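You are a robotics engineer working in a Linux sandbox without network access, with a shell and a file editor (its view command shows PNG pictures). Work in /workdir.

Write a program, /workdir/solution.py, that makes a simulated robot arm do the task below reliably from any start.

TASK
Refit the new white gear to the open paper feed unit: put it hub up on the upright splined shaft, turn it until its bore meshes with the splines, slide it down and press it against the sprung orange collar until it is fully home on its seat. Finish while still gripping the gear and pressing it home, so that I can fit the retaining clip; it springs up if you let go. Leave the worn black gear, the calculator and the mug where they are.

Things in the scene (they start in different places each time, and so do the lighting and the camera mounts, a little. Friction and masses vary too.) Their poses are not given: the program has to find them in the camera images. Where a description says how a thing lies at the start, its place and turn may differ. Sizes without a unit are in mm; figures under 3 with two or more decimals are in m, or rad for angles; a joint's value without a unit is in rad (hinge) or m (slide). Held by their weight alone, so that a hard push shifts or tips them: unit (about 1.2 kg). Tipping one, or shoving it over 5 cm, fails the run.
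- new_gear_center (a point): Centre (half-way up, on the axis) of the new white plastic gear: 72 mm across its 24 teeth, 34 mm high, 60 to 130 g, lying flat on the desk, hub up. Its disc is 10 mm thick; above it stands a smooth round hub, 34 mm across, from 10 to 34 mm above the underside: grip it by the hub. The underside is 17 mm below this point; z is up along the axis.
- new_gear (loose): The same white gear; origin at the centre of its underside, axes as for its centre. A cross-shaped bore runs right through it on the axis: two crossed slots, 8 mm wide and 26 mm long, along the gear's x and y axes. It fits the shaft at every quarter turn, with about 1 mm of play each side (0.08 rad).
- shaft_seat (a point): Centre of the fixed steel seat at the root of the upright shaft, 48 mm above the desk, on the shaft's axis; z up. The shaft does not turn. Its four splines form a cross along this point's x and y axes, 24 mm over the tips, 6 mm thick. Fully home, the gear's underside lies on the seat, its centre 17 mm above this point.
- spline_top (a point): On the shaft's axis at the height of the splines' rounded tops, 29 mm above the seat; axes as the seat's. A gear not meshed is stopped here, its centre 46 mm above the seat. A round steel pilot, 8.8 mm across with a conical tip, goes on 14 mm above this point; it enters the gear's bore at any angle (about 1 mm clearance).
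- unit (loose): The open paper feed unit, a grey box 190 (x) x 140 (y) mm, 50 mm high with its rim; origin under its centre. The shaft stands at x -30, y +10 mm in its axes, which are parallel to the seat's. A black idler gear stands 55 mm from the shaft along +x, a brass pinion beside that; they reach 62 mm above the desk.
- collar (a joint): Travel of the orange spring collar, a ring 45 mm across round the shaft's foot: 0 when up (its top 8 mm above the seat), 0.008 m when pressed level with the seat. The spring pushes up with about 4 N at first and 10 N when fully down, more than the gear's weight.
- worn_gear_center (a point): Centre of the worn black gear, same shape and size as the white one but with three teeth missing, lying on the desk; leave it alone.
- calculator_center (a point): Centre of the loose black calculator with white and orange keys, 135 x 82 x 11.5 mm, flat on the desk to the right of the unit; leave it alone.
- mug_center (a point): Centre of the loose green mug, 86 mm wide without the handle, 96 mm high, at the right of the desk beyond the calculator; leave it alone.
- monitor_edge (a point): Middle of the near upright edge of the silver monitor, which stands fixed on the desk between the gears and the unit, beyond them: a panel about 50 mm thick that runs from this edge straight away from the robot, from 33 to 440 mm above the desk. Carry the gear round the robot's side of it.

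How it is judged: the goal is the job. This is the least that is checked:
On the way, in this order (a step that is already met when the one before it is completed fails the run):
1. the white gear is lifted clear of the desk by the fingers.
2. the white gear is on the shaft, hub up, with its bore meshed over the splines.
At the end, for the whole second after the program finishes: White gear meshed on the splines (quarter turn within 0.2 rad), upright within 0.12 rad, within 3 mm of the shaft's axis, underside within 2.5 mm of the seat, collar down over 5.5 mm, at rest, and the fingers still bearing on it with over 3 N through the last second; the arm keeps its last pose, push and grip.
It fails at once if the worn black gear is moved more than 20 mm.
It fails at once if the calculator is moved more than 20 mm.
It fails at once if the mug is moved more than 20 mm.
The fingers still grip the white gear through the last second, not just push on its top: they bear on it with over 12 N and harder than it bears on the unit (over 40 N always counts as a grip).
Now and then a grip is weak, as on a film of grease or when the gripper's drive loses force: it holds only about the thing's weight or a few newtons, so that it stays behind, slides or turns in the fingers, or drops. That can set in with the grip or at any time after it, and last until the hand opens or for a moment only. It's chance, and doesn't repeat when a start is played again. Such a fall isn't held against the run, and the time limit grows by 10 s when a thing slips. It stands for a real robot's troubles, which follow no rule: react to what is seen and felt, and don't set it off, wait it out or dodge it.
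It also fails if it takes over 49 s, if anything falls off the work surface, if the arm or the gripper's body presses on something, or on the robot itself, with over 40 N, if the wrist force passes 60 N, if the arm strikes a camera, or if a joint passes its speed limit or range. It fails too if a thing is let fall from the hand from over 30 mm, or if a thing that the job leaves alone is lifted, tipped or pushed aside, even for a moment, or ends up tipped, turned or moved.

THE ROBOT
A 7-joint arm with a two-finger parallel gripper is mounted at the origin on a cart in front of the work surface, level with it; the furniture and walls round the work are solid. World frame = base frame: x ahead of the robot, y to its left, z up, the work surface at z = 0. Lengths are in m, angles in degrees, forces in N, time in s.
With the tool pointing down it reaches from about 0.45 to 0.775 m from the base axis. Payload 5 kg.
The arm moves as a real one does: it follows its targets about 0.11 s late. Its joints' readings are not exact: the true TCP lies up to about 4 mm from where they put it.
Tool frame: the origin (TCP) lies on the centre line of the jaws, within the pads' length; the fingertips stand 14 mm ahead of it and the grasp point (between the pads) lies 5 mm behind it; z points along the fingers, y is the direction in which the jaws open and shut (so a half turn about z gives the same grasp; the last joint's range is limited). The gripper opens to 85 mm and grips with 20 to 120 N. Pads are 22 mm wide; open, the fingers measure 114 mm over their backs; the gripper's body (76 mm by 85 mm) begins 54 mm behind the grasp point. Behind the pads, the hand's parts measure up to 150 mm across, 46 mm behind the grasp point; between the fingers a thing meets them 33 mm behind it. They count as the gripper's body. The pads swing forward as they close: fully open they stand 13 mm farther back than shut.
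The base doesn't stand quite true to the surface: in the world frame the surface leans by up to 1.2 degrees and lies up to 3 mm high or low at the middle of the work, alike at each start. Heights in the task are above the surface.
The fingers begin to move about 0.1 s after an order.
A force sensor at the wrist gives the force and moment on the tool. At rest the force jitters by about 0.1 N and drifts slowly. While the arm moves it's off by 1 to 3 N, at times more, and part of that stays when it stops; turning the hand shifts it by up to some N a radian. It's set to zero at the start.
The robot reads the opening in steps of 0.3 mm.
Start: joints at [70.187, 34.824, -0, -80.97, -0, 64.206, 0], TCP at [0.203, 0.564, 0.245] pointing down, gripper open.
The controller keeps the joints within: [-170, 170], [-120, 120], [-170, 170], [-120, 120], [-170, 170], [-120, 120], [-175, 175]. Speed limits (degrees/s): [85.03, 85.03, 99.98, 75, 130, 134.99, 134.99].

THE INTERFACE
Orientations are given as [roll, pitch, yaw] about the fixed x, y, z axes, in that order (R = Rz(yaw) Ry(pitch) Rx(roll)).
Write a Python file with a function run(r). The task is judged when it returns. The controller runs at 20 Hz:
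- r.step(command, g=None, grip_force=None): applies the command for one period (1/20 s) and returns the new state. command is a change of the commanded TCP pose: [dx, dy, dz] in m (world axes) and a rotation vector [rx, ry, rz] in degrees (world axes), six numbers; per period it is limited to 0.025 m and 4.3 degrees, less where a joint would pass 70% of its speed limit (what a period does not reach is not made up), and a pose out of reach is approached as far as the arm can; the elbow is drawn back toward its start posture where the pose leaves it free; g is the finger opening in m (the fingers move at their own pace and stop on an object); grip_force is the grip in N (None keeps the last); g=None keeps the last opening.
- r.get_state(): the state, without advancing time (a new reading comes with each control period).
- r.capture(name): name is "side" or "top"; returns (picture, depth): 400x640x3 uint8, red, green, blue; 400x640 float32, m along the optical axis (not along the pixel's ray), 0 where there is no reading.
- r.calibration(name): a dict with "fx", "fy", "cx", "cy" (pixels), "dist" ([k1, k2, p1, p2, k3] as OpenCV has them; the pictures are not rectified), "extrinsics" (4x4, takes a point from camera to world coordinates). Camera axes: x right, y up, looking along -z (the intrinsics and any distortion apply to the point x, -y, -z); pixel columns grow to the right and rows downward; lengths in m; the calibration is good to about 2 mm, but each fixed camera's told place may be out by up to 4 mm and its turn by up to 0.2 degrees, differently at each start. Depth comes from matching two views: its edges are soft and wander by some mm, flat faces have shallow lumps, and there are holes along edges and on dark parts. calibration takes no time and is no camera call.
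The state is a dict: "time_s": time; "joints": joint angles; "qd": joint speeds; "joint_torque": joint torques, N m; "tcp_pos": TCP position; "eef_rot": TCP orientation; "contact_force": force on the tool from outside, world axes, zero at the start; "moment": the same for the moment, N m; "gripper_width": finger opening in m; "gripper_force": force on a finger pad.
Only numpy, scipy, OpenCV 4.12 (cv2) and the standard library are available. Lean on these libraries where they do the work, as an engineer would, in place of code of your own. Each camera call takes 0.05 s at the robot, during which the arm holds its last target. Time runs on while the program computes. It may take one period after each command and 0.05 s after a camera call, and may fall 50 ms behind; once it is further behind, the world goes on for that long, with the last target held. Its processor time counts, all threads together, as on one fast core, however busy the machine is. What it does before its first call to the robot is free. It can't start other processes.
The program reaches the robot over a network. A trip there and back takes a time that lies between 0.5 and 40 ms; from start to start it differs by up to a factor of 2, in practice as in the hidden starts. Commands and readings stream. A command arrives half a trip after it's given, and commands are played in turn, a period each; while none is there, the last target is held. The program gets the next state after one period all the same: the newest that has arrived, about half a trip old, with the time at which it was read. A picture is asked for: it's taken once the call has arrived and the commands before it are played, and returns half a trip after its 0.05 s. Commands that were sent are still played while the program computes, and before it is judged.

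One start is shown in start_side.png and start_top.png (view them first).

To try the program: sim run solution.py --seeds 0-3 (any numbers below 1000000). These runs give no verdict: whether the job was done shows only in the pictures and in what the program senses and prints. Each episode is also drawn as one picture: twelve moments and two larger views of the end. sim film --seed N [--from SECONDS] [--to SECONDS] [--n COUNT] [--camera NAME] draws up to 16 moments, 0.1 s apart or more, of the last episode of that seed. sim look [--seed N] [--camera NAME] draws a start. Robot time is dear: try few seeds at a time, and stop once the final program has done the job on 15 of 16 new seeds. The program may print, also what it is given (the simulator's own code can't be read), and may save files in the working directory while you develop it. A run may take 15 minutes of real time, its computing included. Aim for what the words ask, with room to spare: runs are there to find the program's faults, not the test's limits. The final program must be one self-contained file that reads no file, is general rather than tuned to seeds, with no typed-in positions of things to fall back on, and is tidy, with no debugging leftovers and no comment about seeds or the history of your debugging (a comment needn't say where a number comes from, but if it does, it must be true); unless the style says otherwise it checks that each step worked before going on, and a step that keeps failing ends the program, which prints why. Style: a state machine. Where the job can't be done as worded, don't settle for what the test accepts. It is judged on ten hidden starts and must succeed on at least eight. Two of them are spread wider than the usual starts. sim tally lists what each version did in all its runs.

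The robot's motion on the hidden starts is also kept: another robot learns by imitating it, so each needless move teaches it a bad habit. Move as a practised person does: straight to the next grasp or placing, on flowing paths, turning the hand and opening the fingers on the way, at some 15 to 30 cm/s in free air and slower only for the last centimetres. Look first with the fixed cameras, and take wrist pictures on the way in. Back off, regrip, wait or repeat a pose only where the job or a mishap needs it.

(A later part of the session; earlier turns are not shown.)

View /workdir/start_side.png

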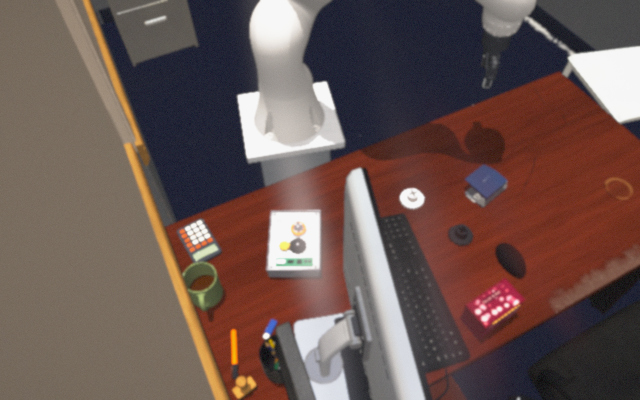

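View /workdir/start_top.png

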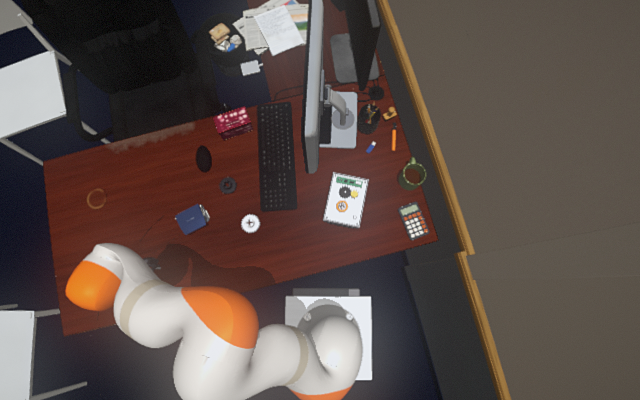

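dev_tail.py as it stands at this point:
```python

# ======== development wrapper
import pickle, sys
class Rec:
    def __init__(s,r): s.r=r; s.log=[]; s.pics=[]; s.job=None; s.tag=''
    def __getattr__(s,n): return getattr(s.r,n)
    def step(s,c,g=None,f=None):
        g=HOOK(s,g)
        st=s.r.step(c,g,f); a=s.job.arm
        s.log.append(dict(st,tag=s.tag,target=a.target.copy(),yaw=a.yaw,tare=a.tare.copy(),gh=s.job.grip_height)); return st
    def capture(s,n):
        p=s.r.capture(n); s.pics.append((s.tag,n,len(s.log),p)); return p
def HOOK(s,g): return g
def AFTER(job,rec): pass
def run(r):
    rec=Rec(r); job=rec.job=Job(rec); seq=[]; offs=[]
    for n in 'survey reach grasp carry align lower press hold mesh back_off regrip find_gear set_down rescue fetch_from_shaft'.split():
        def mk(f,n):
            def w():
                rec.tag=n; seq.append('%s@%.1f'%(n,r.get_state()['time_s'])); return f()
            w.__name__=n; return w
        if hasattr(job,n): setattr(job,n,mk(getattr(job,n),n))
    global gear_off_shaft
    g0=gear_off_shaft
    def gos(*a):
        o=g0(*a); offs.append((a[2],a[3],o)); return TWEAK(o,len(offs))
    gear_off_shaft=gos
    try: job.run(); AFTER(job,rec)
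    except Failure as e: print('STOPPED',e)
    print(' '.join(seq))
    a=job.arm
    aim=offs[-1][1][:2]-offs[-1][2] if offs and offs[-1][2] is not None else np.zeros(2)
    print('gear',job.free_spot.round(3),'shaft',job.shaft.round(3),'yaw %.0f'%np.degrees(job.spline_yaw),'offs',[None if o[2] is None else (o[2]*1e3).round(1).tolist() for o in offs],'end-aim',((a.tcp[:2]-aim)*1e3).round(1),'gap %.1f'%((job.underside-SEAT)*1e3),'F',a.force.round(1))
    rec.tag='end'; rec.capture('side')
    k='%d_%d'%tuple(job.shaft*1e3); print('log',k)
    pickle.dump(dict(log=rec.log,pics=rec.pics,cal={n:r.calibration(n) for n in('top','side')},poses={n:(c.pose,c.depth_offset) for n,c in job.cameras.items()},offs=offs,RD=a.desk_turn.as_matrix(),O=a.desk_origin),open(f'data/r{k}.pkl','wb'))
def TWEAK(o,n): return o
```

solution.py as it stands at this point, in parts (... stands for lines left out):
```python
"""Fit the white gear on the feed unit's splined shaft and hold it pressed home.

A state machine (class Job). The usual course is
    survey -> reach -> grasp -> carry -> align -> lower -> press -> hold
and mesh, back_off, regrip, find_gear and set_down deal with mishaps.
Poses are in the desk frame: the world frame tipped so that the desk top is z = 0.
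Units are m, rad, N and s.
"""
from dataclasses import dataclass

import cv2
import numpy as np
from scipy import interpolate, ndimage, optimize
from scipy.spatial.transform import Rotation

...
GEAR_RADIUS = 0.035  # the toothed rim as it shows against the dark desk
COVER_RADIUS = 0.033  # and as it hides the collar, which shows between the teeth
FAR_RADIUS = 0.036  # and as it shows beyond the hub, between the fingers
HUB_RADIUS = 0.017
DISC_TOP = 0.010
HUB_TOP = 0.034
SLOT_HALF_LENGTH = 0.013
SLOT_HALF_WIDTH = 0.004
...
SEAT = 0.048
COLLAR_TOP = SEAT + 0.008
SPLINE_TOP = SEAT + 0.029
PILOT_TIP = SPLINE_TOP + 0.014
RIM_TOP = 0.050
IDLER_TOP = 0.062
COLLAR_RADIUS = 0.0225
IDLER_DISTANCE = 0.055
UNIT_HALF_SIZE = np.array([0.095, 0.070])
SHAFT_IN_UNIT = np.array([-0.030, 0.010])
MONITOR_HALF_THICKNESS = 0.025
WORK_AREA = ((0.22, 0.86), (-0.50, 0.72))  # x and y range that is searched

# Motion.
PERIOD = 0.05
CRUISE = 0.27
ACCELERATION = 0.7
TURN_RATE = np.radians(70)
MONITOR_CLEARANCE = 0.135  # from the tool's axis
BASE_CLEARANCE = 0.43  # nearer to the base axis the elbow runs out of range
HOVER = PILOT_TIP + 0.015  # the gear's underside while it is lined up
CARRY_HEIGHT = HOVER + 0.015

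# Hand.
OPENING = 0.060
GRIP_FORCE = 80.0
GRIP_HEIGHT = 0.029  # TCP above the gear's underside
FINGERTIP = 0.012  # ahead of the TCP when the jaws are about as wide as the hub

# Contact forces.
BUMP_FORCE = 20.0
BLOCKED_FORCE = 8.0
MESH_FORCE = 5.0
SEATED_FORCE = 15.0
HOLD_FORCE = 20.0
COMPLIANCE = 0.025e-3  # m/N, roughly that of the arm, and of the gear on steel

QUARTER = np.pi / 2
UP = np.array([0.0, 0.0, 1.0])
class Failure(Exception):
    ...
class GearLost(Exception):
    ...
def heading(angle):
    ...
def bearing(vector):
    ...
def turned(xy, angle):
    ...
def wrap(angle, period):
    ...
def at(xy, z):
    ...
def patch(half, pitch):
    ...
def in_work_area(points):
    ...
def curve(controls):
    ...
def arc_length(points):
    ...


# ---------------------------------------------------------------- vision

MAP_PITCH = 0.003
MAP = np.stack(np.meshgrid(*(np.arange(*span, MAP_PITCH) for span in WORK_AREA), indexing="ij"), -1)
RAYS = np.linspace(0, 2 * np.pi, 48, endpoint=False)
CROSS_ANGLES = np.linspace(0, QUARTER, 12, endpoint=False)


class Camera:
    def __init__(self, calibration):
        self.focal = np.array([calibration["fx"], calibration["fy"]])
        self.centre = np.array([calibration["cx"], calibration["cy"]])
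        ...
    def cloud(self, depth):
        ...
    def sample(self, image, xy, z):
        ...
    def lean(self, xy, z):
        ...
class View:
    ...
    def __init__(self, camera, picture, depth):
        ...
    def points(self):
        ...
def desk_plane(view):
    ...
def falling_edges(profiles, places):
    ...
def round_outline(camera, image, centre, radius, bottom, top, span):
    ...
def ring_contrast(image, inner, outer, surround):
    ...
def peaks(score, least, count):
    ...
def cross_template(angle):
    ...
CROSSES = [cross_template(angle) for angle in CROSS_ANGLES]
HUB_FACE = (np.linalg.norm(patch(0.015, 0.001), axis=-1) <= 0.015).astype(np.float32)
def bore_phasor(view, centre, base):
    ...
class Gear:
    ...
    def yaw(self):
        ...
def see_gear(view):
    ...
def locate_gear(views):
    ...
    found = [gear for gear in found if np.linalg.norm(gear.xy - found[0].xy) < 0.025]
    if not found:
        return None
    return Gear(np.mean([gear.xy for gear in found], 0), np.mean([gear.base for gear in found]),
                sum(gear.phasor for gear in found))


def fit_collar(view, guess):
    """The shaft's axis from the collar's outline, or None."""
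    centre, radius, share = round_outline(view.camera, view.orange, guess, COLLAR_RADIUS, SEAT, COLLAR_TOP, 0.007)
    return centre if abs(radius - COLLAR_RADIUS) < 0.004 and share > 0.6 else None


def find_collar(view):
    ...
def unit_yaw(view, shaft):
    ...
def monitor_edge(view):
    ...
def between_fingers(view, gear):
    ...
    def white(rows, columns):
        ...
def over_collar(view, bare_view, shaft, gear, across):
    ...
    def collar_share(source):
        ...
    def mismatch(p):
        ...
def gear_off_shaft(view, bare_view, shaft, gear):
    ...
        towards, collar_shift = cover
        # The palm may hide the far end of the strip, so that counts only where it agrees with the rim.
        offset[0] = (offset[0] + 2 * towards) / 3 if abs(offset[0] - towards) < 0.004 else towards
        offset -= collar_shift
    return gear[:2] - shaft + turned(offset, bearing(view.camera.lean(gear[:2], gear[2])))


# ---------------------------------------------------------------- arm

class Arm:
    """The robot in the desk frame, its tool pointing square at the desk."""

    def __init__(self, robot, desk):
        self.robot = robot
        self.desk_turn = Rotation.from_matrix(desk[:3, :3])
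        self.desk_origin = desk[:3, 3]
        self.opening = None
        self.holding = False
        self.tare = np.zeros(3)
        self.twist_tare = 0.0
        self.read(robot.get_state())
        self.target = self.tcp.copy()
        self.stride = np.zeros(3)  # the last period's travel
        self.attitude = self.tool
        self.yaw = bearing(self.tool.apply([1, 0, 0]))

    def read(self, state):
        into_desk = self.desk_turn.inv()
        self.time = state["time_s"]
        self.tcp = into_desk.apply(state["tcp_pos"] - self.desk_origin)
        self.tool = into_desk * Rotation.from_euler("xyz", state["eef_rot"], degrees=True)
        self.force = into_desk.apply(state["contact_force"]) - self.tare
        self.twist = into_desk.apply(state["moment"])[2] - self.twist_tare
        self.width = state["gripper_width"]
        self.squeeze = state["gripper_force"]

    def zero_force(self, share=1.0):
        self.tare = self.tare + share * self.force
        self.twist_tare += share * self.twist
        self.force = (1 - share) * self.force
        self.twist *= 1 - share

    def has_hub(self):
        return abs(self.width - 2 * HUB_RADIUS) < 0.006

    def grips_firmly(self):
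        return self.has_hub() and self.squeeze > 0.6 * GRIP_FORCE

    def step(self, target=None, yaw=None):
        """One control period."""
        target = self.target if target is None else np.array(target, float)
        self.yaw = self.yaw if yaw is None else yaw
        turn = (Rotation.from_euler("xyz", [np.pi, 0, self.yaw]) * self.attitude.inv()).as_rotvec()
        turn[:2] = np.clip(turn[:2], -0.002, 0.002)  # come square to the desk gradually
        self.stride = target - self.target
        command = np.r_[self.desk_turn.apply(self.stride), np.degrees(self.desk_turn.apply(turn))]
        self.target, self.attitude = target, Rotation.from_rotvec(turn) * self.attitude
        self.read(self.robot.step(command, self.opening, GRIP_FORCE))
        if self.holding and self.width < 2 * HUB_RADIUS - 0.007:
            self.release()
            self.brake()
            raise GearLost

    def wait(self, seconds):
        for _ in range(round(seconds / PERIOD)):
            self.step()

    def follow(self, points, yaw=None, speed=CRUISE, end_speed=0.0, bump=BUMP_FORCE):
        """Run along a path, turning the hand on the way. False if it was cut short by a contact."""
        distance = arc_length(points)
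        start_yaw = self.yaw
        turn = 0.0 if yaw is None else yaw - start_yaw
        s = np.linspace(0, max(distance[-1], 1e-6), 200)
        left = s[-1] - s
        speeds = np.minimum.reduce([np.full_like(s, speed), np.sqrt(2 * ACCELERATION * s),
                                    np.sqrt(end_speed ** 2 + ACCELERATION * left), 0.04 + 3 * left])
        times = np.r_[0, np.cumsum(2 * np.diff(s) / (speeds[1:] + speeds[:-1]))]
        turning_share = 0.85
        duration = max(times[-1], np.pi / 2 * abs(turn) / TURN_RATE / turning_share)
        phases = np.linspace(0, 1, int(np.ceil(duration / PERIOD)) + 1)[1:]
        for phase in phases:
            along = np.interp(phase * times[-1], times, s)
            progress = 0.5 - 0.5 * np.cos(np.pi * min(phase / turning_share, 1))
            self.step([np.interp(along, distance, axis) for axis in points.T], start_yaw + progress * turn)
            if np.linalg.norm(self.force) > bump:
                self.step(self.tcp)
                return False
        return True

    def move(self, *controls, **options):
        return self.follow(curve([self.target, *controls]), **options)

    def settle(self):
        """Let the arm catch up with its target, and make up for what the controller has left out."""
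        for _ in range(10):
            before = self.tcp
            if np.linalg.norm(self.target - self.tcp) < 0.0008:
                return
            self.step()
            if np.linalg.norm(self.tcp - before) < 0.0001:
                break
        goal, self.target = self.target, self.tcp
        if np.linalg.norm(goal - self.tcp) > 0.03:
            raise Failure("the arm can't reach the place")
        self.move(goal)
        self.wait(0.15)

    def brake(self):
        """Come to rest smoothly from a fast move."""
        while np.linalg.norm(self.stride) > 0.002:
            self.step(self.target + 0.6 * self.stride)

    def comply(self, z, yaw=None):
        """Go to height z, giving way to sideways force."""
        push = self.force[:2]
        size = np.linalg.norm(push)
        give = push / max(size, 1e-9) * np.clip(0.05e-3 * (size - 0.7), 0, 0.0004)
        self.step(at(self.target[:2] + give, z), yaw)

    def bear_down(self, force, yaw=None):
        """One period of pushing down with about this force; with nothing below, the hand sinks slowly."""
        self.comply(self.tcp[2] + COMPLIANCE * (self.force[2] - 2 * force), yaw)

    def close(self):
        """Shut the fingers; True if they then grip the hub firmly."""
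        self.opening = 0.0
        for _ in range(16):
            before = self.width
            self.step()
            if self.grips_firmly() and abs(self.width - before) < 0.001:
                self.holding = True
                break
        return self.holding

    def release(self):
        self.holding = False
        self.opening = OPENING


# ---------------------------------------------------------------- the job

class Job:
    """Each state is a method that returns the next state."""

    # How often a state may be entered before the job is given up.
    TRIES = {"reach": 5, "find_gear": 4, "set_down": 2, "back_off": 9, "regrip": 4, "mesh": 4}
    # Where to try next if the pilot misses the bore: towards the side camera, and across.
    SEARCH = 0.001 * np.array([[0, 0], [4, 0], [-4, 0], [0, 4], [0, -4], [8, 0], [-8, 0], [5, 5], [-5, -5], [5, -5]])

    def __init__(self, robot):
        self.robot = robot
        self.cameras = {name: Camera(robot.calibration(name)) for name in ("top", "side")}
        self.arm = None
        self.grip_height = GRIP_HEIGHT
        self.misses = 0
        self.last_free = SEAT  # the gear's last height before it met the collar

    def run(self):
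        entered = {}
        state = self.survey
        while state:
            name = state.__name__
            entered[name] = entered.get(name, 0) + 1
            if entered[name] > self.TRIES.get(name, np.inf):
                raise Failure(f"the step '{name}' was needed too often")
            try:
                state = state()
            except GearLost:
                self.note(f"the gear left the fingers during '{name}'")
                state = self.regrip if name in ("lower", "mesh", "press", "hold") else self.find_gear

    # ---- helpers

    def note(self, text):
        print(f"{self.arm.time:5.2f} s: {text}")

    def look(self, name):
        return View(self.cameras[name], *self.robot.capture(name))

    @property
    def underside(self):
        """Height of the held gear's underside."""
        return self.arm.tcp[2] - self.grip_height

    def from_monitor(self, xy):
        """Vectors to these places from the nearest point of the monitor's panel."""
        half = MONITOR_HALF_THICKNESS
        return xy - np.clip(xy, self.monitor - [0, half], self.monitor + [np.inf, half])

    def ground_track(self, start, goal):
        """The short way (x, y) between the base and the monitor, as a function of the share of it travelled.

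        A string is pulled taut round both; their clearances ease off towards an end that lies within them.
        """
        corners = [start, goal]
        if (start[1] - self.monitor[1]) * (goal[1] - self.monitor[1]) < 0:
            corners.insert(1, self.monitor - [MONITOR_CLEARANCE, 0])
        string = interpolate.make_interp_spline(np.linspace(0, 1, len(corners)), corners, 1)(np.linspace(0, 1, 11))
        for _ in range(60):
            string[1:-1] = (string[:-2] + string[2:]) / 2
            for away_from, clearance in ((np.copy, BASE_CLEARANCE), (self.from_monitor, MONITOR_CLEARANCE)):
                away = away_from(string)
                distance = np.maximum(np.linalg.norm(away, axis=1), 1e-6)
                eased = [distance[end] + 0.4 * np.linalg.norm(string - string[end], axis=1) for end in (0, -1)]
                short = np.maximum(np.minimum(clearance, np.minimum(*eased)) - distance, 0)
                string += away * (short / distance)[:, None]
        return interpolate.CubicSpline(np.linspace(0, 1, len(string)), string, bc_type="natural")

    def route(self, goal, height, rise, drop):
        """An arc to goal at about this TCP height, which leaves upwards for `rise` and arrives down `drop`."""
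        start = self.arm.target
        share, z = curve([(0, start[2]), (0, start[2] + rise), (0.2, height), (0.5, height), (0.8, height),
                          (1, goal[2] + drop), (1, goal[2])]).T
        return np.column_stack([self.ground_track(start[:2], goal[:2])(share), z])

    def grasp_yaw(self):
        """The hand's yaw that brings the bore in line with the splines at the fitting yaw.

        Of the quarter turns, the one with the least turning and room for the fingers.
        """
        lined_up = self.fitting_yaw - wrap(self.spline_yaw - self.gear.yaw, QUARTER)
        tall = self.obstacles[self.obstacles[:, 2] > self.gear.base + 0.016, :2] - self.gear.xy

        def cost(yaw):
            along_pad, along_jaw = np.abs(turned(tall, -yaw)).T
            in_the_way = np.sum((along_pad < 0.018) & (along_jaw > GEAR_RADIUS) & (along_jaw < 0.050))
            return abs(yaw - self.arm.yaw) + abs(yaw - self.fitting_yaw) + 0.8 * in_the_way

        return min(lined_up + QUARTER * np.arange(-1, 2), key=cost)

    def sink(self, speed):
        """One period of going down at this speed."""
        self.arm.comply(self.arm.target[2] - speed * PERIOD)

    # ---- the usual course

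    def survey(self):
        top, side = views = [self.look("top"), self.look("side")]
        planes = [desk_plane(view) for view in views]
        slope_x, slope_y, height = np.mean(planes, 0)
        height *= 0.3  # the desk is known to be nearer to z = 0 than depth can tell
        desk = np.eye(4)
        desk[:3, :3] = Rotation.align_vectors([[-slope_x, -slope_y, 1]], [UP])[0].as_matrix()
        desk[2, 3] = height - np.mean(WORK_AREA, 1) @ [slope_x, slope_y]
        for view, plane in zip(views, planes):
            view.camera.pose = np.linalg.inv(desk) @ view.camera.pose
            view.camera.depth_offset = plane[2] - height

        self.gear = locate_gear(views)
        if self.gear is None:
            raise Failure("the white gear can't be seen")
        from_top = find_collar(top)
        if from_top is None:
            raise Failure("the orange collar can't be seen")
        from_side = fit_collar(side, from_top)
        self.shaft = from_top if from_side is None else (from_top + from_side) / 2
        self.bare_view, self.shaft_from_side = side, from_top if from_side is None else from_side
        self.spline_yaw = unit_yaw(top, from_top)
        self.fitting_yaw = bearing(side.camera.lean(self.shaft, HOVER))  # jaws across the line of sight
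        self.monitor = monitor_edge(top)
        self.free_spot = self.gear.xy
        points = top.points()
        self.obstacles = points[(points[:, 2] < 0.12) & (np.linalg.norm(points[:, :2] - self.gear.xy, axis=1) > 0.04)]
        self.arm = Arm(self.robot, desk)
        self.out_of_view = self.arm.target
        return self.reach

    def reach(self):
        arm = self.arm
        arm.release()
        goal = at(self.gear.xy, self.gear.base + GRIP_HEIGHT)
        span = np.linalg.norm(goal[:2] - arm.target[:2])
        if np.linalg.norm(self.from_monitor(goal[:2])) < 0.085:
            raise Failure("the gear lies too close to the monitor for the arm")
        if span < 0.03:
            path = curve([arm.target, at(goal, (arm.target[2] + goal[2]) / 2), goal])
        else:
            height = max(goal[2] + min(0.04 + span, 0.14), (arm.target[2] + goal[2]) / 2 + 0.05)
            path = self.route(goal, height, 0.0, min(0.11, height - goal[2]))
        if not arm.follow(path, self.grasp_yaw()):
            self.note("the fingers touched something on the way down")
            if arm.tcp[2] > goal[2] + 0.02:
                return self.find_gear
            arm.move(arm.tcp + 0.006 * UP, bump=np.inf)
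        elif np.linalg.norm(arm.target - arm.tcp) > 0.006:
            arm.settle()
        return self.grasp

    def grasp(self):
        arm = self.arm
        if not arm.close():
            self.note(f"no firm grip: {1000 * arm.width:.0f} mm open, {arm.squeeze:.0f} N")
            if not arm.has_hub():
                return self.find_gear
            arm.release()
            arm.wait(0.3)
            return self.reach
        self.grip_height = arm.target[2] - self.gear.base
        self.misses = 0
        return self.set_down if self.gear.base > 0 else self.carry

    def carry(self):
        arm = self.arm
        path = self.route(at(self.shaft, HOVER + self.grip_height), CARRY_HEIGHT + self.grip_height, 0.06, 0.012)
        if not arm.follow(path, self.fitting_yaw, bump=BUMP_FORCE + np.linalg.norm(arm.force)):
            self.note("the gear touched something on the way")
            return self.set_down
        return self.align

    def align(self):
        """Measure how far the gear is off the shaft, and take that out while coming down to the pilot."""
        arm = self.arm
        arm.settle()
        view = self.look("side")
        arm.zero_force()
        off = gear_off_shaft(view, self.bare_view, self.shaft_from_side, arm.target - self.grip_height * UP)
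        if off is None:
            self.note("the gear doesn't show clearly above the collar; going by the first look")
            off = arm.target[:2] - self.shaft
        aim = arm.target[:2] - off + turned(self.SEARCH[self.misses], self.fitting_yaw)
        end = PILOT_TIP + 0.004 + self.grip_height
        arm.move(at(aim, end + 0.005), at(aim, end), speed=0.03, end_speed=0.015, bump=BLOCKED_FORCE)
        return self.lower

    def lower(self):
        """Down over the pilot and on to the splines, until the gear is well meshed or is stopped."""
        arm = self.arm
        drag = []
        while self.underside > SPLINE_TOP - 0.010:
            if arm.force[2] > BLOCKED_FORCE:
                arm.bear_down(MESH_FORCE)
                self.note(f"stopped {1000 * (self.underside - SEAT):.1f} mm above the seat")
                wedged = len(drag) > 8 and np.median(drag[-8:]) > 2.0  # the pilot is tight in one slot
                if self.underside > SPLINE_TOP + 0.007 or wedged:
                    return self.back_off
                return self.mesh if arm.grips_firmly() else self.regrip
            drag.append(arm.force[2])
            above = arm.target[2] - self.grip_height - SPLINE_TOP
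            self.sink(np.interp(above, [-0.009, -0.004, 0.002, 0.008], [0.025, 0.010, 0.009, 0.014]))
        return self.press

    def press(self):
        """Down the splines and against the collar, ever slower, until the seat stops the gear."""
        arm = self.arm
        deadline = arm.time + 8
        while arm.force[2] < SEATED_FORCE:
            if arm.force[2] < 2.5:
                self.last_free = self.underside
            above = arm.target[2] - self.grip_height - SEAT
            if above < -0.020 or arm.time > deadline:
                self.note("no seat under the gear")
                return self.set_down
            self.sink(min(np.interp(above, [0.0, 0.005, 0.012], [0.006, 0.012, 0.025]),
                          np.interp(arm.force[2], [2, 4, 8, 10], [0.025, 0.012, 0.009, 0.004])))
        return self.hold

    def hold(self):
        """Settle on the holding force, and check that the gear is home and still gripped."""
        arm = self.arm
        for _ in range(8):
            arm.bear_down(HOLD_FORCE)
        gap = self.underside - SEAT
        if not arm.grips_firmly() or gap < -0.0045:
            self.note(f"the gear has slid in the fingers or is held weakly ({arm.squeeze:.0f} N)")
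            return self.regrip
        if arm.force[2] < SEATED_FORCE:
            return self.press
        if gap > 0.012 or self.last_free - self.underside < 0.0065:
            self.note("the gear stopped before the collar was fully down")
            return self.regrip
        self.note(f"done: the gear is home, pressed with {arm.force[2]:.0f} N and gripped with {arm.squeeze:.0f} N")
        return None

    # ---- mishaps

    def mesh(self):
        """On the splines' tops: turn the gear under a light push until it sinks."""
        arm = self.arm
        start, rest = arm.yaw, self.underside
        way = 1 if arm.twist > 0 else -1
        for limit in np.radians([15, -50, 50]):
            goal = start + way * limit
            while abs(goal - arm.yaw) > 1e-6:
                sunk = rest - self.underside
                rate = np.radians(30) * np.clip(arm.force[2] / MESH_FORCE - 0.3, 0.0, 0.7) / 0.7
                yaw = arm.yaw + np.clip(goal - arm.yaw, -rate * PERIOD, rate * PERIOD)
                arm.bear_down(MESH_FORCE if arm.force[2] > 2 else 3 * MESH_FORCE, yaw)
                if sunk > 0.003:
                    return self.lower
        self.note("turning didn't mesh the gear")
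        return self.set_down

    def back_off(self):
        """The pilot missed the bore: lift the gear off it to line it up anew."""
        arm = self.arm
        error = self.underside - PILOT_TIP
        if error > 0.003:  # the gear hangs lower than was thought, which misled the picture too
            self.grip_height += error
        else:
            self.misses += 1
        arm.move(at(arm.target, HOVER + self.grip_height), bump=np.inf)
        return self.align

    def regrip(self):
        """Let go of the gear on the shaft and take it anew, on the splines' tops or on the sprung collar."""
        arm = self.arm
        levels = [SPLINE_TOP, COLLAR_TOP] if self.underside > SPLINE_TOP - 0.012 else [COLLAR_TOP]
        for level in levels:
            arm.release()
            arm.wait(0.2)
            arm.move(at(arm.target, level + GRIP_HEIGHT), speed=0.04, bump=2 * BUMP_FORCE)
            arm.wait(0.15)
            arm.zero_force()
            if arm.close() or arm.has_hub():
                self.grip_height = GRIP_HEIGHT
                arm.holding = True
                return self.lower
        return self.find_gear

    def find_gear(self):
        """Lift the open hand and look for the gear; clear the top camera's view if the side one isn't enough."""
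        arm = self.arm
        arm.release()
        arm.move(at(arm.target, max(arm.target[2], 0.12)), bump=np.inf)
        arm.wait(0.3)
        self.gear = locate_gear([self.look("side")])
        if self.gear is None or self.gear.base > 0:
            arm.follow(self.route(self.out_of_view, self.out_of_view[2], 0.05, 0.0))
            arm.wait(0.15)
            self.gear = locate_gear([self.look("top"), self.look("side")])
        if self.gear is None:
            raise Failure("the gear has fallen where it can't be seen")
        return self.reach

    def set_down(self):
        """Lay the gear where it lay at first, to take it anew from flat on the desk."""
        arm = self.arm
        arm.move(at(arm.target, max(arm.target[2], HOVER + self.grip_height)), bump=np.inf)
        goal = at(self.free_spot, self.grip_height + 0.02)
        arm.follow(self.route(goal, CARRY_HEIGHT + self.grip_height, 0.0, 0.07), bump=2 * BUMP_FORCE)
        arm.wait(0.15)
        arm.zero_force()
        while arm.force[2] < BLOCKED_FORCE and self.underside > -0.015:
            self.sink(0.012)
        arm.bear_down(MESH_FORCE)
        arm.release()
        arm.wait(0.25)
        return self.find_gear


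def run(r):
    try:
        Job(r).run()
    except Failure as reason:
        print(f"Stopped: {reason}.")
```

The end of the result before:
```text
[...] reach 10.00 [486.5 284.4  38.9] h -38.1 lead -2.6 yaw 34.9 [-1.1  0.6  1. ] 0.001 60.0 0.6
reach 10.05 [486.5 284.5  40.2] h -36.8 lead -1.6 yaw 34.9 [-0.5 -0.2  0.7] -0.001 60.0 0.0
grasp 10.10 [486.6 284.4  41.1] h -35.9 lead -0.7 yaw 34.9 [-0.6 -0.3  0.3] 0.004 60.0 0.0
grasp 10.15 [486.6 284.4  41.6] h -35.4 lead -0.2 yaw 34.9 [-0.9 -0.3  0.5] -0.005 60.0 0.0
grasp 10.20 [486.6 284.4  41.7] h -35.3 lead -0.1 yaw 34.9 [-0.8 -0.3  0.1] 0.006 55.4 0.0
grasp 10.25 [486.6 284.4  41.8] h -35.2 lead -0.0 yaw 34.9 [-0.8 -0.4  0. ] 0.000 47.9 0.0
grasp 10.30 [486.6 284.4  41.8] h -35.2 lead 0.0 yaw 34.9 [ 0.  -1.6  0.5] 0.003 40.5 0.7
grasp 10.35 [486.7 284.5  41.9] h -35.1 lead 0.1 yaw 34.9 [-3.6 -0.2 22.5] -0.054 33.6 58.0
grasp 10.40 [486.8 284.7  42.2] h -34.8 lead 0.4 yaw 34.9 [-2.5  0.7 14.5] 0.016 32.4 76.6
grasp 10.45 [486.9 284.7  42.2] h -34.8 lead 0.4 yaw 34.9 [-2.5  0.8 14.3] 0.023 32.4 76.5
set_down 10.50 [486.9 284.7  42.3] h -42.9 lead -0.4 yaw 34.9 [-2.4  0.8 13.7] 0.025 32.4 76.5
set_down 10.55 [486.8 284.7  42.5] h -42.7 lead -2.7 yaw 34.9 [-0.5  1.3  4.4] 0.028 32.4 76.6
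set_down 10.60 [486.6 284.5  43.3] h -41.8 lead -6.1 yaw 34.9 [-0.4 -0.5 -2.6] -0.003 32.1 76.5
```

```bash
cd /workdir; python3 - <<'E'
import cv2,numpy as np
a=cv2.imread('pics/part_1_6.png'); b=cv2.imread('pics/part_2_9.png'); print(a.shape,b.shape)
h,w=a.shape[:2]; ys,xs=np.nonzero(a.sum(2)); print(ys.max(),xs.max())
E
```

View /workdir/pics/part_1_6.png

View /workdir/pics/part_2_9.png

```text
(450, 1200, 3) (675, 1200, 3)
449 599
```

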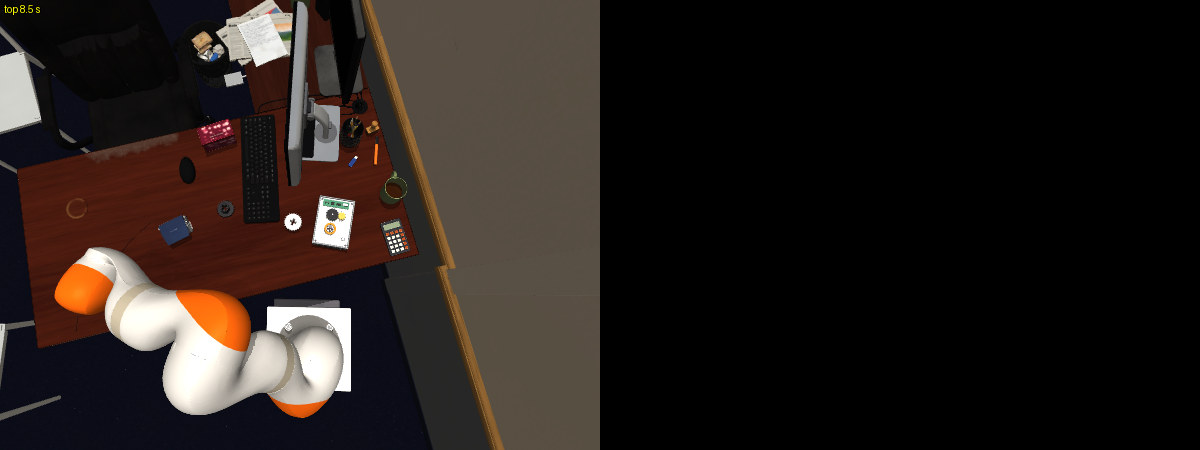

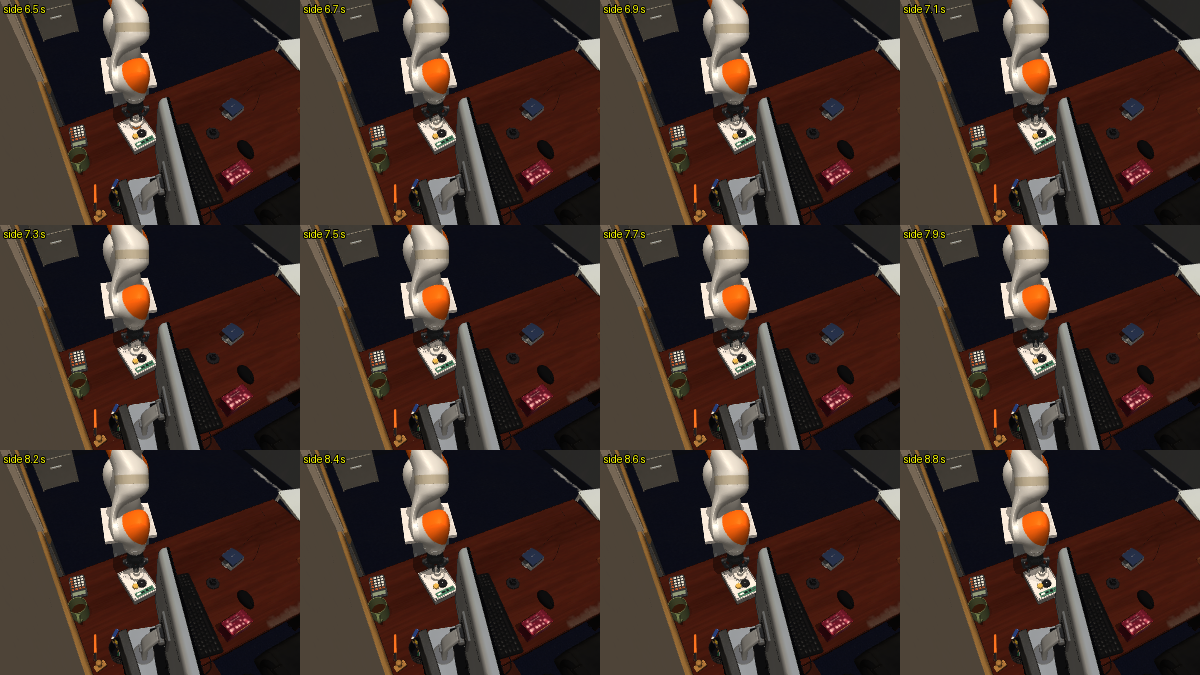

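```bash
cd /workdir; python3 - <<'E'
s=open('solution.py').read()
def rep(a,b):
    global s
    assert s.count(a)==1,a
    s=s.replace(a,b)
rep("""and mesh, back_off, regrip, find_gear and set_down deal with mishaps.""","""and mesh, back_off, regrip, find_gear, feel_for_gear, fetch_from_shaft and set_down deal with mishaps.""")
rep("""GRIP_HEIGHT = 0.029  # TCP above the gear's underside
FINGERTIP = 0.012  # ahead of the TCP when the jaws are about as wide as the hub
""","""GRIP_HEIGHT = 0.030  # TCP above the gear's underside
OPEN_FINGERTIP = 0.008  # ahead of the TCP at OPENING
WRIST = 0.285  # behind the TCP
""")
rep("""BUMP_FORCE = 20.0
""","""TOUCH_FORCE = 3.0
BUMP_FORCE = 15.0
""")
rep("MONITOR_CLEARANCE = 0.135 ","FEELING_SPEED = 0.013\nMONITOR_CLEARANCE = 0.135 ")
rep("BASE_CLEARANCE = 0.43  # nearer to the base axis the elbow runs out of range","BASE_CLEARANCE = 0.425  # with the wrist much nearer to the base axis, the elbow runs out of range")
rep('''def fit_collar(''','''def new_lump(view, first_view):
    """The top of what now stands higher than in the first view, or None: finds the white gear on a white ground."""
    now, first = (v.camera.cloud(v.depth) for v in (view, first_view))
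    valid = in_work_area(now) & (now[..., 2] < PILOT_TIP + 0.05) & np.isfinite(first[..., 2])
    rise = cv2.GaussianBlur(np.where(valid, now[..., 2] - first[..., 2], 0), (0, 0), 1.5)
    if rise.max() < 0.010:
        return None
    labels, _ = ndimage.label(rise > 0.5 * rise.max())
    lump = now[valid & (labels == labels.flat[rise.argmax()])]
    return at(lump.mean(0), np.percentile(lump[:, 2], 90)) if len(lump) > 15 else None


def fit_collar(''')
a=s.index("# ---------------------------------------------------------------- arm")
s=s[:a]+'''# ---------------------------------------------------------------- arm

class Arm:
    """The robot in the desk frame, its tool pointing at the desk."""

    def __init__(self, robot, desk):
        self.robot = robot
        self.desk_turn = Rotation.from_matrix(desk[:3, :3])
        self.desk_origin = desk[:3, 3]
        self.opening = None
        self.holding = False
        self.tare = np.zeros(3)
        self.twist_tare = 0.0
        self.read(robot.get_state())
        self.target = self.tcp.copy()
        self.stride = np.zeros(3)  # the last period's travel
        self.attitude = self.tool
        self.yaw = bearing(self.tool.apply([1, 0, 0]))
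        self.pitch = 0.0  # lean about the jaws' axis

    def read(self, state):
        into_desk = self.desk_turn.inv()
        self.time = state["time_s"]
        self.tcp = into_desk.apply(state["tcp_pos"] - self.desk_origin)
        self.tool = into_desk * Rotation.from_euler("xyz", state["eef_rot"], degrees=True)
        self.force = into_desk.apply(state["contact_force"]) - self.tare
        self.twist = into_desk.apply(state["moment"])[2] - self.twist_tare
        self.width = state["gripper_width"]
        self.squeeze = state["gripper_force"]

    def zero_force(self):
        self.tare, self.force = self.tare + self.force, np.zeros(3)
        self.twist_tare, self.twist = self.twist_tare + self.twist, 0.0

    def has_hub(self):
        return abs(self.width - 2 * HUB_RADIUS) < 0.006

    def grips_firmly(self):
        return self.has_hub() and self.squeeze > 0.75 * GRIP_FORCE

    def on_target(self, tolerance):
        askew = (self.tool * self.attitude.inv()).magnitude()
        return np.linalg.norm(self.target - self.tcp) < tolerance and askew < 0.02

    def step(self, target=None, yaw=None):
        """One control period. Raises GearLost if the fingers shut where they held the gear."""
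        target = self.target if target is None else np.array(target, float)
        self.yaw = self.yaw if yaw is None else yaw
        turn = (Rotation.from_euler("xyz", [np.pi, self.pitch, self.yaw]) * self.attitude.inv()).as_rotvec()
        limit = np.array([0.004, 0.004, 1.1 * TURN_RATE * PERIOD])
        turn = np.clip(turn, -limit, limit)
        self.stride = target - self.target
        command = np.r_[self.desk_turn.apply(self.stride), np.degrees(self.desk_turn.apply(turn))]
        self.target, self.attitude = target, Rotation.from_rotvec(turn) * self.attitude
        self.read(self.robot.step(command, self.opening, GRIP_FORCE))
        if self.holding and self.width < 2 * HUB_RADIUS - 0.007:
            self.release()
            self.brake()
            raise GearLost

    def wait(self, seconds):
        for _ in range(round(seconds / PERIOD)):
            self.step()

    def brake(self):
        """Come to rest smoothly from a fast move."""
        while np.linalg.norm(self.stride) > 0.002:
            self.step(self.target + 0.6 * self.stride)

    def follow(self, points, yaw=None, speed=CRUISE, end_speed=0.0, bump=BUMP_FORCE, give_up=None):
        """Run along a path, turning the hand on the way. False if a contact or give_up() cut it short."""
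        distance = arc_length(points)
        start_yaw = self.yaw
        turn = 0.0 if yaw is None else yaw - start_yaw
        bump += np.linalg.norm(self.force)
        s = np.linspace(0, max(distance[-1], 1e-6), 200)
        left = s[-1] - s
        speeds = np.minimum.reduce([np.full_like(s, speed), np.sqrt(2 * ACCELERATION * s),
                                    np.sqrt(end_speed ** 2 + ACCELERATION * left), 0.04 + 3 * left])
        times = np.r_[0, np.cumsum(2 * np.diff(s) / (speeds[1:] + speeds[:-1]))]
        turning_share = 0.85
        duration = max(times[-1], np.pi / 2 * abs(turn) / TURN_RATE / turning_share)
        for phase in np.linspace(0, 1, int(np.ceil(duration / PERIOD)) + 1)[1:]:
            along = np.interp(phase * times[-1], times, s)
            progress = 0.5 - 0.5 * np.cos(np.pi * min(phase / turning_share, 1))
            self.step([np.interp(along, distance, axis) for axis in points.T], start_yaw + progress * turn)
            if np.linalg.norm(self.force) > bump:
                self.step(self.tcp)
                return False
            if give_up and give_up():
                self.brake()
                return False
        return True

    def move(self, *controls, **options):
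        return self.follow(curve([self.target, *controls]), **options)

    def rise(self, z, **options):
        if z > self.target[2]:
            self.move(at(self.target, z), **options)

    def settle(self):
        """Let the arm catch up with its target, and make up for what the controller has left out."""
        for _ in range(10):
            if self.on_target(0.0008):
                return
            before = self.tcp
            self.step()
            if np.linalg.norm(self.tcp - before) < 0.0001:
                break
        goal, self.target, self.attitude = self.target, self.tcp, self.tool
        self.move(goal, speed=0.05)
        self.wait(0.2)
        if not self.on_target(0.003):
            raise Failure("the arm can't reach the place")

    def comply(self, z, yaw=None):
        """One period of going to height z while giving way to sideways force."""
        push = self.force[:2]
        size = np.linalg.norm(push)
        give = push / max(size, 1e-9) * np.clip(0.05e-3 * (size - 0.7), 0, 0.0004)
        self.step(at(self.target[:2] + give, z), yaw)

    def sink(self, speed):
        """One period of going down at this speed."""
        self.comply(self.target[2] - speed * PERIOD)

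    def bear_down(self, force, yaw=None):
        """One period of pushing down with about this force; with nothing below, the hand sinks slowly."""
        self.comply(self.tcp[2] + COMPLIANCE * (self.force[2] - 2 * force), yaw)

    def touch_down(self, lowest):
        """Sink slowly until something is felt. Returns the TCP's height there, or None if there was nothing."""
        self.wait(0.15)
        self.zero_force()
        while self.force[2] < TOUCH_FORCE:
            if self.tcp[2] < lowest:
                return None
            self.sink(FEELING_SPEED)
        height = self.tcp[2]
        self.step(self.tcp)
        return height

    def close(self):
        """Shut the fingers; True if they then grip the hub firmly."""
        self.opening = 0.0
        widths = [self.width]
        for _ in range(20):
            self.step()
            widths.append(self.width)
            if self.grips_firmly() and abs(widths[-1] - widths[-2]) < 0.001:
                self.holding = True
                break
            if len(widths) > 7 and np.ptp(widths[-4:]) < 0.001:
                break
        return self.holding

    def release(self):
        """Start to open the fingers."""
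        self.holding = False
        self.opening = OPENING

    def open(self):
        self.release()
        for _ in range(20):
            if self.width > OPENING - 0.004:
                return
            self.step()
        raise Failure("the fingers don't open")


# ---------------------------------------------------------------- the job

class Job:
    """Each state is a method that returns the next state, or None when the job is done."""

    # How often a state may be entered before the job is given up.
    TRIES = {"grasp": 6, "press": 8, "mesh": 4, "back_off": 8, "regrip": 4, "find_gear": 5, "feel_for_gear": 3,
             "fetch_from_shaft": 3, "set_down": 3}
    # Where to aim after so many misses of the pilot: towards the side camera, and across.
    SEARCH = 0.004 * np.array([[0, 0], [1, 0], [-1, 0], [0, 1], [0, -1]])

    def __init__(self, robot):
        self.robot = robot
        self.cameras = {name: Camera(robot.calibration(name)) for name in ("top", "side")}
        self.grip_height = GRIP_HEIGHT
        self.misses = 0
        self.last_free = SEAT  # the gear's last height before it met the collar

    def run(self):
        entered = Counter()
        state = self.survey
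        while state:
            name = state.__name__
            entered[name] += 1
            if entered[name] > self.TRIES.get(name, np.inf):
                raise Failure(f"the step '{name}' was needed too often")
            try:
                state = state()
            except GearLost:
                self.note(f"the gear left the fingers during '{name}'")
                state = self.fetch_from_shaft if name in ("lower", "mesh", "press", "hold") else self.find_gear

    # ---- helpers

    def note(self, text):
        print(f"{self.arm.time:5.2f} s: {text}")

    def look(self, name):
        return View(self.cameras[name], *self.robot.capture(name))

    @property
    def underside(self):
        """Height of the held gear's underside."""
        return self.arm.tcp[2] - self.grip_height

    def from_monitor(self, xy):
        """Vectors to these places from the nearest point of the monitor's panel."""
        half = MONITOR_HALF_THICKNESS
        return xy - np.clip(xy, self.monitor - [0, half], self.monitor + [np.inf, half])

    def ground_track(self, start, goal):
        """The short way (x, y) between the base and the monitor, as a function of the share of it travelled.

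        A string is pulled taut round both; their clearances ease off towards an end that lies within them.
        """
        corners = [start, goal]
        if (start[1] - self.monitor[1]) * (goal[1] - self.monitor[1]) < 0:
            corners.insert(1, self.monitor - [MONITOR_CLEARANCE, 0])
        string = interpolate.make_interp_spline(np.linspace(0, 1, len(corners)), corners, 1)(np.linspace(0, 1, 11))
        for _ in range(60):
            string[1:-1] = (string[:-2] + string[2:]) / 2
            for away_from, clearance in ((np.copy, BASE_CLEARANCE), (self.from_monitor, MONITOR_CLEARANCE)):
                away = away_from(string)
                distance = np.maximum(np.linalg.norm(away, axis=1), 1e-6)
                eased = [distance[end] + 0.4 * np.linalg.norm(string - string[end], axis=1) for end in (0, -1)]
                short = np.maximum(np.minimum(clearance, np.minimum(*eased)) - distance, 0)
                string += away * (short / distance)[:, None]
        return interpolate.CubicSpline(np.linspace(0, 1, len(string)), string, bc_type="natural")

    def route(self, goal, height, rise, drop):
        """An arc to goal at about this TCP height, which leaves upwards for `rise` and arrives down `drop`."""
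        start = self.arm.target
        share, z = curve([(0, start[2]), (0, start[2] + rise), (0.2, height), (0.5, height), (0.8, height),
                          (1, goal[2] + drop), (1, goal[2])]).T
        return np.column_stack([self.ground_track(start[:2], goal[:2])(share), z])

    def grasp_yaw(self):
        """The hand's yaw that brings the bore in line with the splines at the fitting yaw.

        Of the quarter turns, the one with the least turning and room for the fingers.
        """
        lined_up = self.fitting_yaw - wrap(self.spline_yaw - self.gear.yaw, QUARTER)
        tall = self.obstacles[self.obstacles[:, 2] > self.gear.base + 0.016, :2] - self.gear.xy

        def cost(yaw):
            along_pad, along_jaw = np.abs(turned(tall, -yaw)).T
            in_the_way = np.sum((along_pad < 0.018) & (along_jaw > GEAR_RADIUS) & (along_jaw < 0.050))
            return abs(yaw - self.arm.yaw) + abs(yaw - self.fitting_yaw) + 0.8 * in_the_way

        return min(lined_up + QUARTER * np.arange(-1, 2), key=cost)

    def come_over_gear(self, z):
        """Bring the opening hand down over the gear to TCP height z; False if it touched something."""
        arm = self.arm
        if np.linalg.norm(self.from_monitor(self.gear.xy)) < 0.085:
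            raise Failure("the gear lies too close to the monitor for the arm")
        arm.release()
        yaw = self.grasp_yaw()
        # The round hub lets the hand lean, which keeps the wrist in range where the work is near the base.
        leans = [(BASE_CLEARANCE - np.linalg.norm(xy)) / WRIST / max(np.cos(turn - bearing(xy)), 0.5)
                 for xy, turn in ((self.gear.xy, yaw), (self.shaft, self.fitting_yaw))]
        arm.pitch = np.clip(max(leans), 0, 0.15)
        goal = at(self.gear.xy, z)
        span = np.linalg.norm(goal[:2] - arm.target[:2])
        if span < 0.03:
            path = curve([arm.target, at(goal, (arm.target[2] + z) / 2), goal])
        else:
            height = max(z + min(0.04 + span, 0.14), (arm.target[2] + z) / 2 + 0.05)
            path = self.route(goal, height, 0.0, min(0.11, height - z))
        if not arm.follow(path, yaw):
            self.note("the fingers touched something on the way down")
            return False
        if not arm.on_target(0.004):
            arm.settle()
        return True

    def feel_disc(self, lowest):
        """Touch the gear's disc with the open fingertips and rise to grip. Returns its underside's height, or None."""
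        arm = self.arm
        touch = arm.touch_down(lowest + DISC_TOP + OPEN_FINGERTIP - 0.008)
        if touch is None:
            return None
        level = touch - OPEN_FINGERTIP - DISC_TOP
        arm.rise(level + GRIP_HEIGHT)
        return level

    # ---- the usual course

    def survey(self):
        top, side = views = [self.look("top"), self.look("side")]
        planes = [desk_plane(view) for view in views]
        slope_x, slope_y, height = np.mean(planes, 0)
        height *= 0.3  # the desk is known to be nearer to z = 0 than depth can tell
        desk = np.eye(4)
        desk[:3, :3] = Rotation.align_vectors([[-slope_x, -slope_y, 1]], [UP])[0].as_matrix()
        desk[2, 3] = height - np.mean(WORK_AREA, 1) @ [slope_x, slope_y]
        for view, plane in zip(views, planes):
            view.camera.pose = np.linalg.inv(desk) @ view.camera.pose
            view.camera.depth_offset = plane[2] - height

        self.gear = locate_gear(views)
        if self.gear is None:
            raise Failure("the white gear can't be seen")
        self.gear.base = 0.0
        from_top = find_collar(top)
        if from_top is None:
            raise Failure("the orange collar can't be seen")
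        from_side = fit_collar(side, from_top)
        self.shaft_from_side = from_top if from_side is None else from_side
        self.shaft = (from_top + self.shaft_from_side) / 2
        self.aim = self.shaft  # where the TCP is when the gear is over the shaft
        self.spline_yaw = unit_yaw(top, from_top)
        self.fitting_yaw = bearing(side.camera.lean(self.shaft, HOVER))  # jaws across the line of sight
        self.monitor = monitor_edge(top)
        self.first_top, self.first_side = top, side
        self.free_spot = self.gear.xy
        points = top.points()
        self.obstacles = points[(points[:, 2] < 0.12) & (np.linalg.norm(points[:, :2] - self.gear.xy, axis=1) > 0.04)]
        self.arm = Arm(self.robot, desk)
        self.out_of_view = self.arm.target
        return self.reach

    def reach(self):
        return self.grasp if self.come_over_gear(GRIP_HEIGHT) else self.feel_for_gear

    def grasp(self):
        arm = self.arm
        if not arm.close():
            self.note(f"no firm grip: {1000 * arm.width:.0f} mm open, {arm.squeeze:.0f} N")
            if not arm.has_hub():
                return self.find_gear
            arm.open()
            return self.grasp
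        self.grip_height = arm.target[2] - self.gear.base
        self.misses = 0
        return self.carry if self.gear.base == 0 else self.set_down

    def carry(self):
        arm = self.arm

        def weak_at_lift():
            return not arm.grips_firmly() and np.linalg.norm(arm.target[:2] - self.gear.xy) < 0.04

        path = self.route(at(self.shaft, HOVER + self.grip_height), CARRY_HEIGHT + self.grip_height, 0.06, 0.012)
        if not arm.follow(path, self.fitting_yaw, give_up=weak_at_lift):
            self.note("the gear touched something on the way" if arm.grips_firmly() else "the grip has gone weak")
            return self.set_down
        return self.align

    def align(self):
        """Measure how far the gear is off the shaft, and take that out while coming down to the pilot."""
        arm = self.arm
        arm.settle()
        view = self.look("side")
        arm.zero_force()
        off = gear_off_shaft(view, self.first_side, self.shaft_from_side, arm.target - self.grip_height * UP)
        if off is None:
            self.note("the gear doesn't show clearly above the collar; going by the first look")
            off = arm.target[:2] - self.shaft
        self.aim = arm.target[:2] - off + turned(self.SEARCH[self.misses], self.fitting_yaw)
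        end = at(self.aim, PILOT_TIP + 0.004 + self.grip_height)
        arm.move(end + 0.005 * UP, end, speed=0.03, end_speed=FEELING_SPEED, bump=BLOCKED_FORCE)
        return self.lower

    def lower(self):
        """Down over the pilot and on to the splines, until the gear is well meshed or is stopped."""
        arm = self.arm
        drag = []
        while self.underside > SPLINE_TOP - 0.006:
            if arm.force[2] > BLOCKED_FORCE:
                arm.bear_down(MESH_FORCE)
                self.note(f"the gear is stopped {1000 * (self.underside - SEAT):.1f} mm above the seat")
                wedged = len(drag) > 8 and np.median(drag[-8:]) > 2.0  # the pilot is tight in one of the slots
                return self.back_off if wedged or self.underside > SPLINE_TOP + 0.007 else self.mesh
            drag.append(arm.force[2])
            above = arm.target[2] - self.grip_height - SPLINE_TOP
            arm.sink(np.interp(above, [-0.008, -0.003, 0.002, 0.008], [0.020, 0.010, 0.010, 0.015]))
        return self.press

    def press(self):
        """Down the splines and against the collar, ever slower, until the seat stops the gear."""
        arm = self.arm
        self.last_free = max(self.underside, COLLAR_TOP)
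        while arm.force[2] < SEATED_FORCE:
            above = arm.target[2] - self.grip_height - SEAT
            if above < -0.020:
                self.note("there is no seat under the gear")
                return self.set_down
            if arm.force[2] < TOUCH_FORCE:
                self.last_free = self.underside
            elif not arm.grips_firmly():
                self.note(f"the grip has gone weak ({arm.squeeze:.0f} N)")
                return self.regrip
            arm.sink(min(np.interp(above, [0.0, 0.005, 0.012], [0.006, 0.012, 0.025]),
                         np.interp(arm.force[2], [2, 4, 8, 10], [0.025, 0.012, 0.009, 0.004])))
        return self.hold

    def hold(self):
        """Settle on the holding force, and check that the gear is home and still gripped."""
        arm = self.arm
        for _ in range(5):
            arm.bear_down(HOLD_FORCE)
        for _ in range(3):
            arm.comply(arm.target[2] + 0.25 * COMPLIANCE * (arm.force[2] - HOLD_FORCE))
        gap, stroke = self.underside - SEAT, self.last_free - self.underside
        if not arm.grips_firmly() or (gap < -0.0035 and stroke > COLLAR_TOP - SEAT + 0.003):
            self.note(f"the gear has slid in the fingers or is held weakly ({arm.squeeze:.0f} N)")
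            return self.regrip
        if arm.force[2] < SEATED_FORCE:
            return self.press
        if gap > 0.012 or stroke < COLLAR_TOP - SEAT - 0.0015:
            self.note("the gear stopped before the collar was fully down")
            return self.fetch_from_shaft
        self.note(f"done: the gear is home, pressed with {arm.force[2]:.0f} N and gripped with {arm.squeeze:.0f} N")
        return None

    # ---- mishaps

    def mesh(self):
        """On the splines' tops: turn the gear under a light push until it sinks."""
        arm = self.arm
        start, rest = arm.yaw, self.underside
        way = 1 if arm.twist > 0 else -1
        for goal in start + way * np.radians([12, -85]):
            while abs(goal - arm.yaw) > 1e-6:
                if not arm.grips_firmly():
                    self.note("the grip is too weak to turn the gear")
                    return self.fetch_from_shaft
                if rest - self.underside > 0.002:
                    return self.lower
                turn = np.radians(30) * PERIOD * np.interp(arm.force[2], [1.5, MESH_FORCE], [0, 1])
                yaw = arm.yaw + np.clip(goal - arm.yaw, -turn, turn)
                arm.bear_down(MESH_FORCE if arm.force[2] > 2 else 3 * MESH_FORCE, yaw)
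        self.note("turning didn't mesh the gear")
        return self.back_off

    def back_off(self):
        """The gear isn't centred on the pilot: lift it off to line it up anew."""
        arm = self.arm
        error = self.underside - PILOT_TIP
        if error > 0.003:  # the gear hangs lower than was thought, which misled the picture too
            self.grip_height += error
        else:
            self.misses += 1
        if self.misses == len(self.SEARCH):
            return self.set_down
        arm.rise(HOVER + self.grip_height, yaw=self.fitting_yaw)
        return self.align

    def regrip(self):
        """Let the meshed gear spring up on the collar, and grip it anew there."""
        arm = self.arm
        arm.open()
        self.grip_height = GRIP_HEIGHT
        arm.move(at(arm.target, COLLAR_TOP + GRIP_HEIGHT), speed=0.04)
        arm.wait(0.15)
        arm.zero_force()
        if arm.close():
            return self.press
        return self.regrip if arm.has_hub() else self.fetch_from_shaft

    def fetch_from_shaft(self):
        """The gear is somewhere on the shaft: feel how far down it is and grip it there."""
        arm = self.arm
        arm.open()
        if np.linalg.norm(arm.target[:2] - self.aim) > 0.01:
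            above = at(self.aim, PILOT_TIP + GRIP_HEIGHT + 0.005)
            arm.follow(self.route(above, above[2] + 0.05, 0.0, 0.04), self.fitting_yaw)
        else:
            arm.move(arm.target + 0.006 * UP)
        level = self.feel_disc(COLLAR_TOP)
        if level is None:
            return self.find_gear
        arm.wait(0.15)
        arm.zero_force()
        if not arm.close():
            return self.fetch_from_shaft if arm.has_hub() else self.find_gear
        self.grip_height = GRIP_HEIGHT
        if level > SPLINE_TOP + 0.004:  # perched on the pilot, and perhaps askew
            return self.set_down
        return self.lower

    def find_gear(self):
        """Lift the open hand and look for the gear; clear the top camera's view if the side one isn't enough."""
        arm = self.arm
        last_place = self.gear.xy
        arm.release()
        arm.rise(max(0.12, self.gear.base + 0.10))
        arm.wait(0.3)
        gear = locate_gear([self.look("side")])
        if gear is None or gear.base > 0 or abs(gear.phasor) < CLEAR_BORE:
            arm.follow(self.route(self.out_of_view, self.out_of_view[2], 0.05, 0.0))
            arm.wait(0.15)
            top = self.look("top")
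            gear = locate_gear([top, self.look("side")])
            if gear is None:
                lump = new_lump(top, self.first_top)
                if lump is None:
                    raise Failure("the gear has fallen where it can't be seen")
                if np.linalg.norm(lump[:2] - self.shaft) < 0.015:
                    return self.fetch_from_shaft
                gear = Gear(lump[:2], max(lump[2] - HUB_TOP, 0.010), 1.0)
        self.gear = gear
        stayed = gear.base == 0 and np.linalg.norm(gear.xy - last_place) < 0.015
        return self.reach if stayed else self.feel_for_gear

    def feel_for_gear(self):
        """A fallen gear may lie on something, so find its height by touch."""
        arm, gear = self.arm, self.gear
        if not self.come_over_gear(gear.base + HUB_TOP + 0.022):
            return self.find_gear
        level = self.feel_disc(0.0)
        if level is None:
            return self.find_gear
        gear.base = level if level > 0.006 else 0.0
        return self.grasp

    def set_down(self):
        """Lay the gear where it lay at first, to take it anew from flat on the desk."""
        arm = self.arm
        goal = at(self.free_spot, self.grip_height + 0.018)
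        if np.linalg.norm(arm.target[:2] - self.free_spot) > 0.08:
            arm.rise(HOVER + self.grip_height)
            arm.follow(self.route(goal, CARRY_HEIGHT + self.grip_height, 0.0, 0.07))
        elif arm.target[2] > goal[2]:
            arm.move(at(goal, arm.target[2]), goal)
        arm.touch_down(self.grip_height - 0.012)
        arm.open()
        self.gear = Gear(arm.target[:2], 0.0, self.gear.phasor)
        return self.find_gear


def run(r):
    try:
        Job(r).run()
    except Failure as reason:
        print(f"Stopped: {reason}.")
'''
rep("from dataclasses import","from collections import Counter\nfrom dataclasses import")
rep("CROSS_ANGLES = np","CLEAR_BORE = 0.06  # size of a bore_phasor whose angle can be trusted\nCROSS_ANGLES = np")
open('solution.py','w').write(s)
d=open('dev_tail.py').read()
d=d.replace("rescue fetch_from_shaft","feel_for_gear fetch_from_shaft").replace("    except Failure as e: print('STOPPED',e)\n","    except Failure as e: print('STOPPED',e)\n    finally: dump(r,job,rec,seq,offs)\ndef dump(r,job,rec,seq,offs):\n").replace("    rec.tag='end'; rec.capture('side')\n","")
open('dev_tail.py','w').write(d)
E
python3 - <<'E'
import sys; sys.path.insert(0,'/workdir')
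from solution import *
import pickle
for k in ('462_-69','549_-32','502_-37'):
    d=pickle.load(open(f'/workdir/data/r{k}.pkl','rb')); cam=Camera(d['cal']['top']); cam.pose,cam.depth_offset=d['poses']['top']
    P=[p for p in d['pics'] if p[1]=='top']
    print(k,new_lump(View(cam,*P[1][3]),View(cam,*P[0][3])),find_collar(View(cam,*P[0][3])))
E
```

```text
462_-69 [0.4851755  0.29282954 0.0325113 ] [ 0.46187454 -0.06695367]
549_-32 [0.47441869 0.05914065 0.02557513] [ 0.54829446 -0.03417864]
502_-37 [ 0.50609566 -0.04067583  0.08254883] [ 0.50399897 -0.03749133]
```

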